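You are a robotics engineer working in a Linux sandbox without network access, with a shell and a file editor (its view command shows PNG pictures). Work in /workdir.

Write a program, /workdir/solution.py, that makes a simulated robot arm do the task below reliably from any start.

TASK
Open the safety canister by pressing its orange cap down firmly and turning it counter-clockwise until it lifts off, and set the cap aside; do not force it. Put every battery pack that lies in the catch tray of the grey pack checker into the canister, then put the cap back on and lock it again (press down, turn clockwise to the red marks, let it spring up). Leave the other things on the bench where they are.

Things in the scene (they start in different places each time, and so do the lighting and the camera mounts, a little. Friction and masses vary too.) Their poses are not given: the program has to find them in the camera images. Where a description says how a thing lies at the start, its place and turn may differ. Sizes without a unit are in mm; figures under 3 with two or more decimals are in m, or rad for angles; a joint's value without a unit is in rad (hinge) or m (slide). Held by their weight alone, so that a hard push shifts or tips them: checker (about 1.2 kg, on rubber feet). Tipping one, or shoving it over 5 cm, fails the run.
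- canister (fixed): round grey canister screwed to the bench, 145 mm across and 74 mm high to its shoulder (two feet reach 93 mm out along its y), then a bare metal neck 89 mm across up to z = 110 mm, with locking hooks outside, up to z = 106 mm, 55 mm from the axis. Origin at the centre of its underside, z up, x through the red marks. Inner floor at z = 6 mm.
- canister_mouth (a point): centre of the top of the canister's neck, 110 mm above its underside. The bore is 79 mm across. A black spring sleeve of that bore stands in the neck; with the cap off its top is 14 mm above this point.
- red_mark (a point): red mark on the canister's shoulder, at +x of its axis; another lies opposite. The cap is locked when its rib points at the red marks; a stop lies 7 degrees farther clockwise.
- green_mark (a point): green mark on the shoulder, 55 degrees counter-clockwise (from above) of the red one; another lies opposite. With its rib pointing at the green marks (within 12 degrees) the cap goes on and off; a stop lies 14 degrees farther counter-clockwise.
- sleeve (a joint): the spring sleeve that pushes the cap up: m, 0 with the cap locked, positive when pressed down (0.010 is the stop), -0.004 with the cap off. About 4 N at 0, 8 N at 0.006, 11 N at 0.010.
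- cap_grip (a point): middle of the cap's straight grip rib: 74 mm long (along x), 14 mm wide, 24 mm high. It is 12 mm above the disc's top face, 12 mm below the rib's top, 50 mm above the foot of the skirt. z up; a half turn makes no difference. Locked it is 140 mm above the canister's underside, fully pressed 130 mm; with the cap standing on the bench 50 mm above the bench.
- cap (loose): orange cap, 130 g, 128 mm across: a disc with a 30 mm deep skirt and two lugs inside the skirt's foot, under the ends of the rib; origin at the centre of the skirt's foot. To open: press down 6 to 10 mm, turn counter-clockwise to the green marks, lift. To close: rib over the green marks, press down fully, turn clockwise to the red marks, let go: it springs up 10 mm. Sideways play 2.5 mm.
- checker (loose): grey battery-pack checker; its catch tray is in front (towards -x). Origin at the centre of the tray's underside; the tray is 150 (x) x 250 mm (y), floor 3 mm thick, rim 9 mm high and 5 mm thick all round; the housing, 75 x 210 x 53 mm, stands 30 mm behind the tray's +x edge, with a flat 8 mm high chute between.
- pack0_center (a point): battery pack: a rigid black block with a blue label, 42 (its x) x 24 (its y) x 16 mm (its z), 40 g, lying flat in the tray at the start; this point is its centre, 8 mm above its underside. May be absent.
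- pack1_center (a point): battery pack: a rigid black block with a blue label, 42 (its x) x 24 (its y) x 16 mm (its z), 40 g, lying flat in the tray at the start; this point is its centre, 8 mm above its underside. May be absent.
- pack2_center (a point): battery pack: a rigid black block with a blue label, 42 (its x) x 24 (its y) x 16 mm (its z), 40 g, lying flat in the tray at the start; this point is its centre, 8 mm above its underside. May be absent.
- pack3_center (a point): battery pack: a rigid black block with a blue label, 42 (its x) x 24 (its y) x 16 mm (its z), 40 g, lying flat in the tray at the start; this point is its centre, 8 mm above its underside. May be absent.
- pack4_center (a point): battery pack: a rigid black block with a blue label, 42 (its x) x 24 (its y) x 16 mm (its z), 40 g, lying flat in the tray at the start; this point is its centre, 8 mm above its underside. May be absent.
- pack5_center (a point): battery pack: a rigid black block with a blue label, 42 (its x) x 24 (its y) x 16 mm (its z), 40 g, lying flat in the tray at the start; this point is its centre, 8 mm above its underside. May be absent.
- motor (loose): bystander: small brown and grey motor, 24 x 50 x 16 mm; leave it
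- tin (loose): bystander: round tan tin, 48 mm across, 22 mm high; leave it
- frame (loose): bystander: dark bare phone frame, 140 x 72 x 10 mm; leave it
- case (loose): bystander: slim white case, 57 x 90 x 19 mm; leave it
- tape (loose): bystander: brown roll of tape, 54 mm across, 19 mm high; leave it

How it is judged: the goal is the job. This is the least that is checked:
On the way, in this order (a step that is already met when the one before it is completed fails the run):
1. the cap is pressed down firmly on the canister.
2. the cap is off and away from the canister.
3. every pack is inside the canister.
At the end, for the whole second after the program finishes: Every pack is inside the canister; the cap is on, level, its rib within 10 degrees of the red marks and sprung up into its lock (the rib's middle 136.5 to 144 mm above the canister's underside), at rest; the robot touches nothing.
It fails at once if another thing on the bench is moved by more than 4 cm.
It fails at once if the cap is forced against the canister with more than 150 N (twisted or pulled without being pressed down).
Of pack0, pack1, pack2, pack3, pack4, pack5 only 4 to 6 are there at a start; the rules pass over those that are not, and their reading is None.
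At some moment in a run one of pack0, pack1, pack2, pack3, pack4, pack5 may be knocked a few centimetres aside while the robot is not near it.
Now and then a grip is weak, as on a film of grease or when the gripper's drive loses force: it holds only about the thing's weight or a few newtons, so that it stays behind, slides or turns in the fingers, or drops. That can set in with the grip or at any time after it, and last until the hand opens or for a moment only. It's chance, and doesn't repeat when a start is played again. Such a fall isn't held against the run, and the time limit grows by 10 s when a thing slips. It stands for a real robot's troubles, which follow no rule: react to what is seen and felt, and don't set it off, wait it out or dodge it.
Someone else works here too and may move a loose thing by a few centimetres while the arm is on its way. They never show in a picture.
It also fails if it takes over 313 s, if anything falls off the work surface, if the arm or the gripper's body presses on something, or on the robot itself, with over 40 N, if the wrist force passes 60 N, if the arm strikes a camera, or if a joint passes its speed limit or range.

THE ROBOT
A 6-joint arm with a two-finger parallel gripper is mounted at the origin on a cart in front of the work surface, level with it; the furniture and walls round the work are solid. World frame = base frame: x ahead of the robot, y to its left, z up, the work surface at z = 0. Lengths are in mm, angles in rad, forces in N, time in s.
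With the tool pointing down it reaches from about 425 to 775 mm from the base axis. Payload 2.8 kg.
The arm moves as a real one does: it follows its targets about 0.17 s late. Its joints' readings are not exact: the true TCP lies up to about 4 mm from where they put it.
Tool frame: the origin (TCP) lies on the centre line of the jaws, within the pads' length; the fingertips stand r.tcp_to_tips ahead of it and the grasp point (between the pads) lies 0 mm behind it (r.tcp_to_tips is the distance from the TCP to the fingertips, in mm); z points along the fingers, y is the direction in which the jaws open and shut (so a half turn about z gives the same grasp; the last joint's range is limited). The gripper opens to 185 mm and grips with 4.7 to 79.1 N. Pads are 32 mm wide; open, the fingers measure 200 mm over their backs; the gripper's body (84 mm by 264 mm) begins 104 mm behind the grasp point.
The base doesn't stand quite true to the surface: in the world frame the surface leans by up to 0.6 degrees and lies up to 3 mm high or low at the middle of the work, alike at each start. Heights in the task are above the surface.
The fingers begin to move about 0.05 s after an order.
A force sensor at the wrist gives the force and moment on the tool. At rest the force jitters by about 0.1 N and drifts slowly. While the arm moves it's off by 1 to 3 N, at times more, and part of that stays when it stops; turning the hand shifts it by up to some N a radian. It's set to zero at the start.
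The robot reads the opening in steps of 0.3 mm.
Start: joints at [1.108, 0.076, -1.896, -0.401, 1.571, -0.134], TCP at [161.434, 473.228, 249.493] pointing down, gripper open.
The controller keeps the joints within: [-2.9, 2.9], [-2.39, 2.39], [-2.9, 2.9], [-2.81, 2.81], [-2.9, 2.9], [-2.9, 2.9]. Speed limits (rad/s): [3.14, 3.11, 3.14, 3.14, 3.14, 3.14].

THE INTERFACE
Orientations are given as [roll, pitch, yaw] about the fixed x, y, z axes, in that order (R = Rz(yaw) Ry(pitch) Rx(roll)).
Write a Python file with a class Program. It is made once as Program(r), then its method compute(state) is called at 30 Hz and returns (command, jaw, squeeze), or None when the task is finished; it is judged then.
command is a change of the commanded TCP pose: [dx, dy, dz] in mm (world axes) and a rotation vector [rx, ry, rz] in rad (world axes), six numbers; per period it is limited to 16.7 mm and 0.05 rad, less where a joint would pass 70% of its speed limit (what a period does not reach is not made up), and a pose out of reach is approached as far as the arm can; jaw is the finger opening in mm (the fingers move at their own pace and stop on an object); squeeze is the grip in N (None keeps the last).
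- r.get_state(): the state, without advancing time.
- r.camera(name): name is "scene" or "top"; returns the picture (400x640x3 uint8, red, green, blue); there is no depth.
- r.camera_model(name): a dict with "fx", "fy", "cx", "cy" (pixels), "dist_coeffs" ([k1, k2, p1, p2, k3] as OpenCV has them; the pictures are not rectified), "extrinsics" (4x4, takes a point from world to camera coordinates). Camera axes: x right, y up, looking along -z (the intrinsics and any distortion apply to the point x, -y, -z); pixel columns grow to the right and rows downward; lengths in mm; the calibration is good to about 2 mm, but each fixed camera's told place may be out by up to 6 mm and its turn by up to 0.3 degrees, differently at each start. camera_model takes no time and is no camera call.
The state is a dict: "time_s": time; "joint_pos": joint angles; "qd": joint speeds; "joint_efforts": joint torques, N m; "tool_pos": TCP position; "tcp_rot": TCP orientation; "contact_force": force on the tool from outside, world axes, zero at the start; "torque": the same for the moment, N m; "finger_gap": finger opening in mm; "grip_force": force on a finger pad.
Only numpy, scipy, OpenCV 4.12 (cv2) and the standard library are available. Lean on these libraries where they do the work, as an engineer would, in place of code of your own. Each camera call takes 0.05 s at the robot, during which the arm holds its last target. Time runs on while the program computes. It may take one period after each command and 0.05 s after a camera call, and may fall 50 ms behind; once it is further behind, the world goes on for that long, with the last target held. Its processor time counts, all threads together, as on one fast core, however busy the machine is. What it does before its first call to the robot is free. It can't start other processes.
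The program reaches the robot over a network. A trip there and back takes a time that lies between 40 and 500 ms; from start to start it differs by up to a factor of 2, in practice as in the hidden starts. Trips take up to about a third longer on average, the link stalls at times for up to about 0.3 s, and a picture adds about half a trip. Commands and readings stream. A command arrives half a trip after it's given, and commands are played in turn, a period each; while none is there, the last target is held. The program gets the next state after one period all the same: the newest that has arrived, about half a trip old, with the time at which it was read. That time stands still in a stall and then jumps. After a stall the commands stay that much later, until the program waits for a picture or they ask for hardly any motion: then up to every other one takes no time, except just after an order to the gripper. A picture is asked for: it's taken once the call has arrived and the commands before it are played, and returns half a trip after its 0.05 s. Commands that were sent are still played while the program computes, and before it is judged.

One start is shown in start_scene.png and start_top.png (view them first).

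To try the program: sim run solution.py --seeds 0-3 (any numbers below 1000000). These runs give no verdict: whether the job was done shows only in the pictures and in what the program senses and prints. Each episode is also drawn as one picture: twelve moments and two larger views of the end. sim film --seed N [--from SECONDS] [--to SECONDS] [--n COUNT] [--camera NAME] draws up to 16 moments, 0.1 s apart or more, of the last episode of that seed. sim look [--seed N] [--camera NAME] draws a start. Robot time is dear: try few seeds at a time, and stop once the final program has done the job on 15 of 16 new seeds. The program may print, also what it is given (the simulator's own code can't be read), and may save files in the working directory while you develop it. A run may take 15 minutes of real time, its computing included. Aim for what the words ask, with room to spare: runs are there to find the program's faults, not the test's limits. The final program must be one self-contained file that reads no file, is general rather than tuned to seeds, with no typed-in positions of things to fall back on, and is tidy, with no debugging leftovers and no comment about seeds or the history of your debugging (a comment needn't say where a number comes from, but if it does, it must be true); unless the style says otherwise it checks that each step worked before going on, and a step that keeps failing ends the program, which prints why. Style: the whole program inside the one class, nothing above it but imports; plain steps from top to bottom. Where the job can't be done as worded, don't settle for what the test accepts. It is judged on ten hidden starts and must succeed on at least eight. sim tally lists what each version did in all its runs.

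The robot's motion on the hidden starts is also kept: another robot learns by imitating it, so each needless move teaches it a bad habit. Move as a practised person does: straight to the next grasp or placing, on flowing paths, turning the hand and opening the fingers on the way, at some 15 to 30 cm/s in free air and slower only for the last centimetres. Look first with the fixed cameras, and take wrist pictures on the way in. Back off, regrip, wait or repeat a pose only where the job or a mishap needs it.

View /workdir/start_scene.png

View /workdir/start_top.png

```bash
cd /workdir; ls -la; sim --help; sim run --help; sim look --help; sim film --help; nproc; python3 -c "import cv2,scipy,numpy;print(cv2.__version__,scipy.__version__,numpy.__version__)"; python3 -c "import matplotlib"
```

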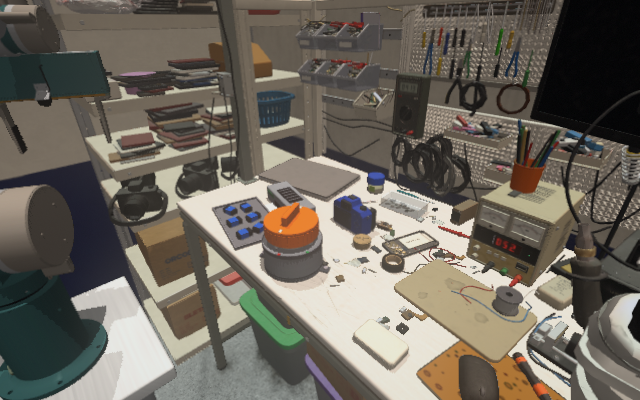

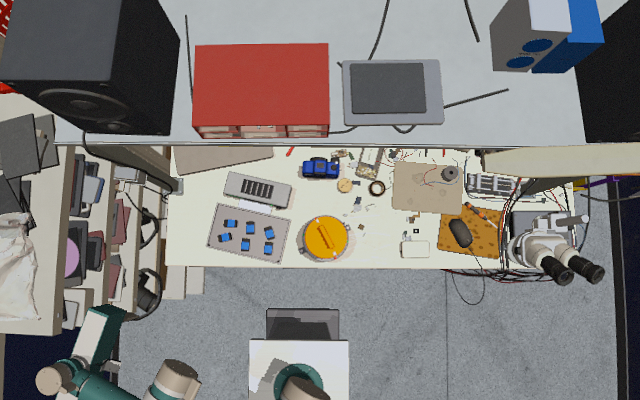

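```text
total 800
drwxr-xr-x  3 agent agent   4096 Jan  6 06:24 .
drwxr-xr-x 23 root  root    4096 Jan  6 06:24 ..
drwxr-xr-x  2 agent agent   4096 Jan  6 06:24 pics
-rw-r--r--  1 agent agent 384837 Jan  1  1970 start_scene.png
-rw-r--r--  1 agent agent 421525 Jan  1  1970 start_top.png
usage: sim [-h] {run,look,film,tally} ...

positional arguments:
  {run,look,film,tally}

options:
  -h, --help            show this help message and exit
usage: sim run [-h] [--seeds SEEDS] [--film] program

positional arguments:
  program

options:
  -h, --help     show this help message and exit
  --seeds SEEDS
  --film
usage: sim look [-h] [--seed SEED] [--camera CAMERA]

options:
  -h, --help       show this help message and exit
  --seed SEED
  --camera CAMERA
usage: sim film [-h] [--seed SEED] [--from START] [--to STOP] [--n N]
                [--camera CAMERA]

options:
  -h, --help       show this help message and exit
  --seed SEED
  --from START
  --to STOP
  --n N
  --camera CAMERA
4
4.12.0 1.16.1 2.3.5
Traceback (most recent call last):
  File "<string>", line 1, in <module>
    import matplotlib
ModuleNotFoundError: No module named 'matplotlib'
```

```bash
cd /workdir; mkdir -p data; cat > probe.py <<'E'
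import numpy as np, cv2, pickle, os, time
class Program:
    def __init__(s,r):
        s.r=r
        d={}
        t0=r.get_state()
        for n in ('top','scene'):
            d[n]=r.camera(n); d[n+'_m']=r.camera_model(n)
        d['top2']=r.camera('top')
        d['state']=r.get_state()
        k=len(os.listdir('/workdir/data'))
        pickle.dump(d,open('/workdir/data/s%03d.pkl'%k,'wb'))
        if k<2: print(d['top_m'],d['scene_m'],t0,d['state'],r.tcp_to_tips,[a for a in dir(r) if a[0]!='_'])
    def compute(s,st): return None
E
sim run probe.py --seeds 0-1; ls data pics; sim look --seed 2; sim look --seed 2 --camera top; sim tally
```

```text
seed 0: ran (1.7 s)
  peaks (forces smoothed over 0.04 s; joint_speed as a share of its limit): {'wrist_N': 0.02, 'joint_speed': 0.0}
  printed:
    {'fx': 436.27215805563657, 'fy': 436.27215805563657, 'cx': 310.2008738125173, 'cy': 200.24230710376307, 'dist_coeffs': array([-0.090889,  0.      ,  0.      ,  0.      ,  0.      ]), 'extrinsics': array([[ 2.61539365e-03, -9.99992187e-01, -2.96419132e-03,
            -2.87905891e+01],
           [ 9.88309308e-01,  2.13295175e-03,  1.52447245e-01,
            -6.20833934e+02],
           [-1.52439732e-01, -3.32824743e-03,  9.88307164e-01,
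            -1.32765835e+03],
           [ 0.00000000e+00,  0.00000000e+00,  0.00000000e+00,
             1.00000000e+00]])} {'fx': 331.6376986266235, 'fy': 331.6376986266235, 'cx': 318.2536035574009, 'cy': 197.25439772721313, 'dist_coeffs': array([0.01335746, 0.        , 0.        , 0.        , 0.        ]), 'extrinsics': array([[ 7.63692571e-01, -6.44574077e-01, -3.60266161e-02,
            -4.80928473e+02],
           [ 3.29063472e-01,  3.40649466e-01,  8.80724232e-01,
            -2.67339539e+02],
           [-5.55419561e-01, -6.84457596e-01,  4.72257250e-01,
            -6.21275407e+02],
           [ 0.00000000e+00,  0.00000000e+00,  0.00000000e+00,
             1.00000000e+00]])} {'time_s': 0.0, 'joint_pos': array([ 1.10800008,  0.07674667, -1.89645001, -0.40047356,  1.57080353,
           -0.13401238]), 'qd': array([ 0.00027312, -0.00028763, -0.00138147, -0.00149126, -0.00056853,
            0.00017246]), 'joint_efforts': array([-1.16996204e-01, -2.77424517e+01,  1.80741546e+01, -5.40673420e+00,
           -1.29716502e-02,  2.03029202e-03]), 'tool_pos': array([161.22328173, 472.80732899, 248.71329967]), 'tcp_rot': array([-3.14132807e+00,  1.90855714e-03,  1.24201271e+00]), 'contact_force': array([0., 0., 0.]), 'torque': array([-5.03763123e-05, -7.08810808e-04,  4.28767029e-04]), 'grip_force': 0.0, 'finger_gap': 184.664} {'time_s': 0.375, 'joint_pos': array([ 1.10800527,  0.0767471 , -1.89645998, -0.40047141,  1.57079658,
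           -0.13400003]), 'qd': array([-5.79637125e-04, -1.02084087e-04, -2.18170889e-04,  6.20370244e-05,
            7.36652822e-04, -1.08222732e-03]), 'joint_efforts': array([-1.19890857e-01, -3.04546882e+01,  1.80756788e+01, -5.40115484e+00,
           -1.63027227e-03, -9.40889041e-04]), 'tool_pos': array([161.22055456, 472.80343629, 248.70797031]), 'tcp_rot': array([-3.14133331e+00,  1.92193766e-03,  1.24200555e+00]), 'contact_force': array([-0.01776095, -0.02119501,  0.08723412]), 'torque': array([-0.00561576,  0.01297682, -0.00101583]), 'grip_force': 0.0, 'finger_gap': 184.664} 11.0 ['Unreachable', 'camera', 'camera_model', 'get_state', 'tcp_to_tips']
seed 1: ran (1.77 s)
  peaks (forces smoothed over 0.04 s; joint_speed as a share of its limit): {'wrist_N': 0.02, 'joint_speed': 0.0}
  printed:
    {'fx': 436.27215805563657, 'fy': 436.27215805563657, 'cx': 310.2008738125173, 'cy': 200.24230710376307, 'dist_coeffs': array([-0.090889,  0.      ,  0.      ,  0.      ,  0.      ]), 'extrinsics': array([[-1.91451104e-02, -9.99816296e-01, -9.16105001e-04,
            -3.33911485e+01],
           [ 9.91576647e-01, -1.91047112e-02,  1.28104498e-01,
            -5.87991107e+02],
           [-1.28098466e-01,  1.54418643e-03,  9.91760253e-01,
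            -1.33788626e+03],
           [ 0.00000000e+00,  0.00000000e+00,  0.00000000e+00,
             1.00000000e+00]])} {'fx': 331.6376986266235, 'fy': 331.6376986266235, 'cx': 318.2536035574009, 'cy': 197.25439772721313, 'dist_coeffs': array([0.01335746, 0.        , 0.        , 0.        , 0.        ]), 'extrinsics': array([[ 7.64126484e-01, -6.44988647e-01, -1.00180918e-02,
            -4.95037997e+02],
           [ 3.10744279e-01,  3.54444440e-01,  8.81933746e-01,
            -2.70962085e+02],
           [-5.65286396e-01, -6.77021997e-01,  4.71266916e-01,
            -5.94570918e+02],
           [ 0.00000000e+00,  0.00000000e+00,  0.00000000e+00,
             1.00000000e+00]])} {'time_s': 0.0, 'joint_pos': array([ 1.10800581,  0.07675193, -1.89645801, -0.40047927,  1.57080515,
           -0.13399722]), 'qd': array([-1.51031051e-04,  1.13694219e-05, -1.29100670e-03, -1.26151821e-03,
            6.11747515e-04,  7.07638466e-04]), 'joint_efforts': array([-1.15843746e-01, -2.77494206e+01,  1.80767850e+01, -5.40594496e+00,
           -7.09897994e-03,  4.85349928e-03]), 'tool_pos': array([161.2194834 , 472.80704906, 248.70817153]), 'tcp_rot': array([-3.14132549e+00,  1.91582115e-03,  1.24200328e+00]), 'contact_force': array([0., 0., 0.]), 'torque': array([0.00821552, 0.0054767 , 0.0030957 ]), 'grip_force': 0.0, 'finger_gap': 184.664} {'time_s': 0.425, 'joint_pos': array([ 1.10799809,  0.07674536, -1.89646531, -0.40047198,  1.57080499,
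           -0.13400082]), 'qd': array([ 2.23686820e-04, -4.05739270e-04, -6.65804993e-04,  4.40260966e-04,
           -1.53883705e-04, -1.58531614e-05]), 'joint_efforts': array([-1.30926429e-01, -3.08285472e+01,  1.80760889e+01, -5.40495150e+00,
           -2.10059067e-02, -8.39788299e-03]), 'tool_pos': array([161.22110964, 472.80164904, 248.70646935]), 'tcp_rot': array([-3.14132456e+00,  1.92379117e-03,  1.24199916e+00]), 'contact_force': array([-0.03068941,  0.0659127 , -0.09433354]), 'torque': array([ 0.00016575, -0.00584032, -0.00119956]), 'grip_force': 0.0, 'finger_gap': 184.664} 11.0 ['Unreachable', 'camera', 'camera_model', 'get_state', 'tcp_to_tips']
2 run
data:
s000.pkl
s001.pkl

pics:
picture: /workdir/pics/look_1.png
picture: /workdir/pics/look_2.png
version 1, probe.py: 2 runs, on seeds 0-1; peak wrist force 0 N, highest fall 0 mm
The program as it stands hasn't run.
```

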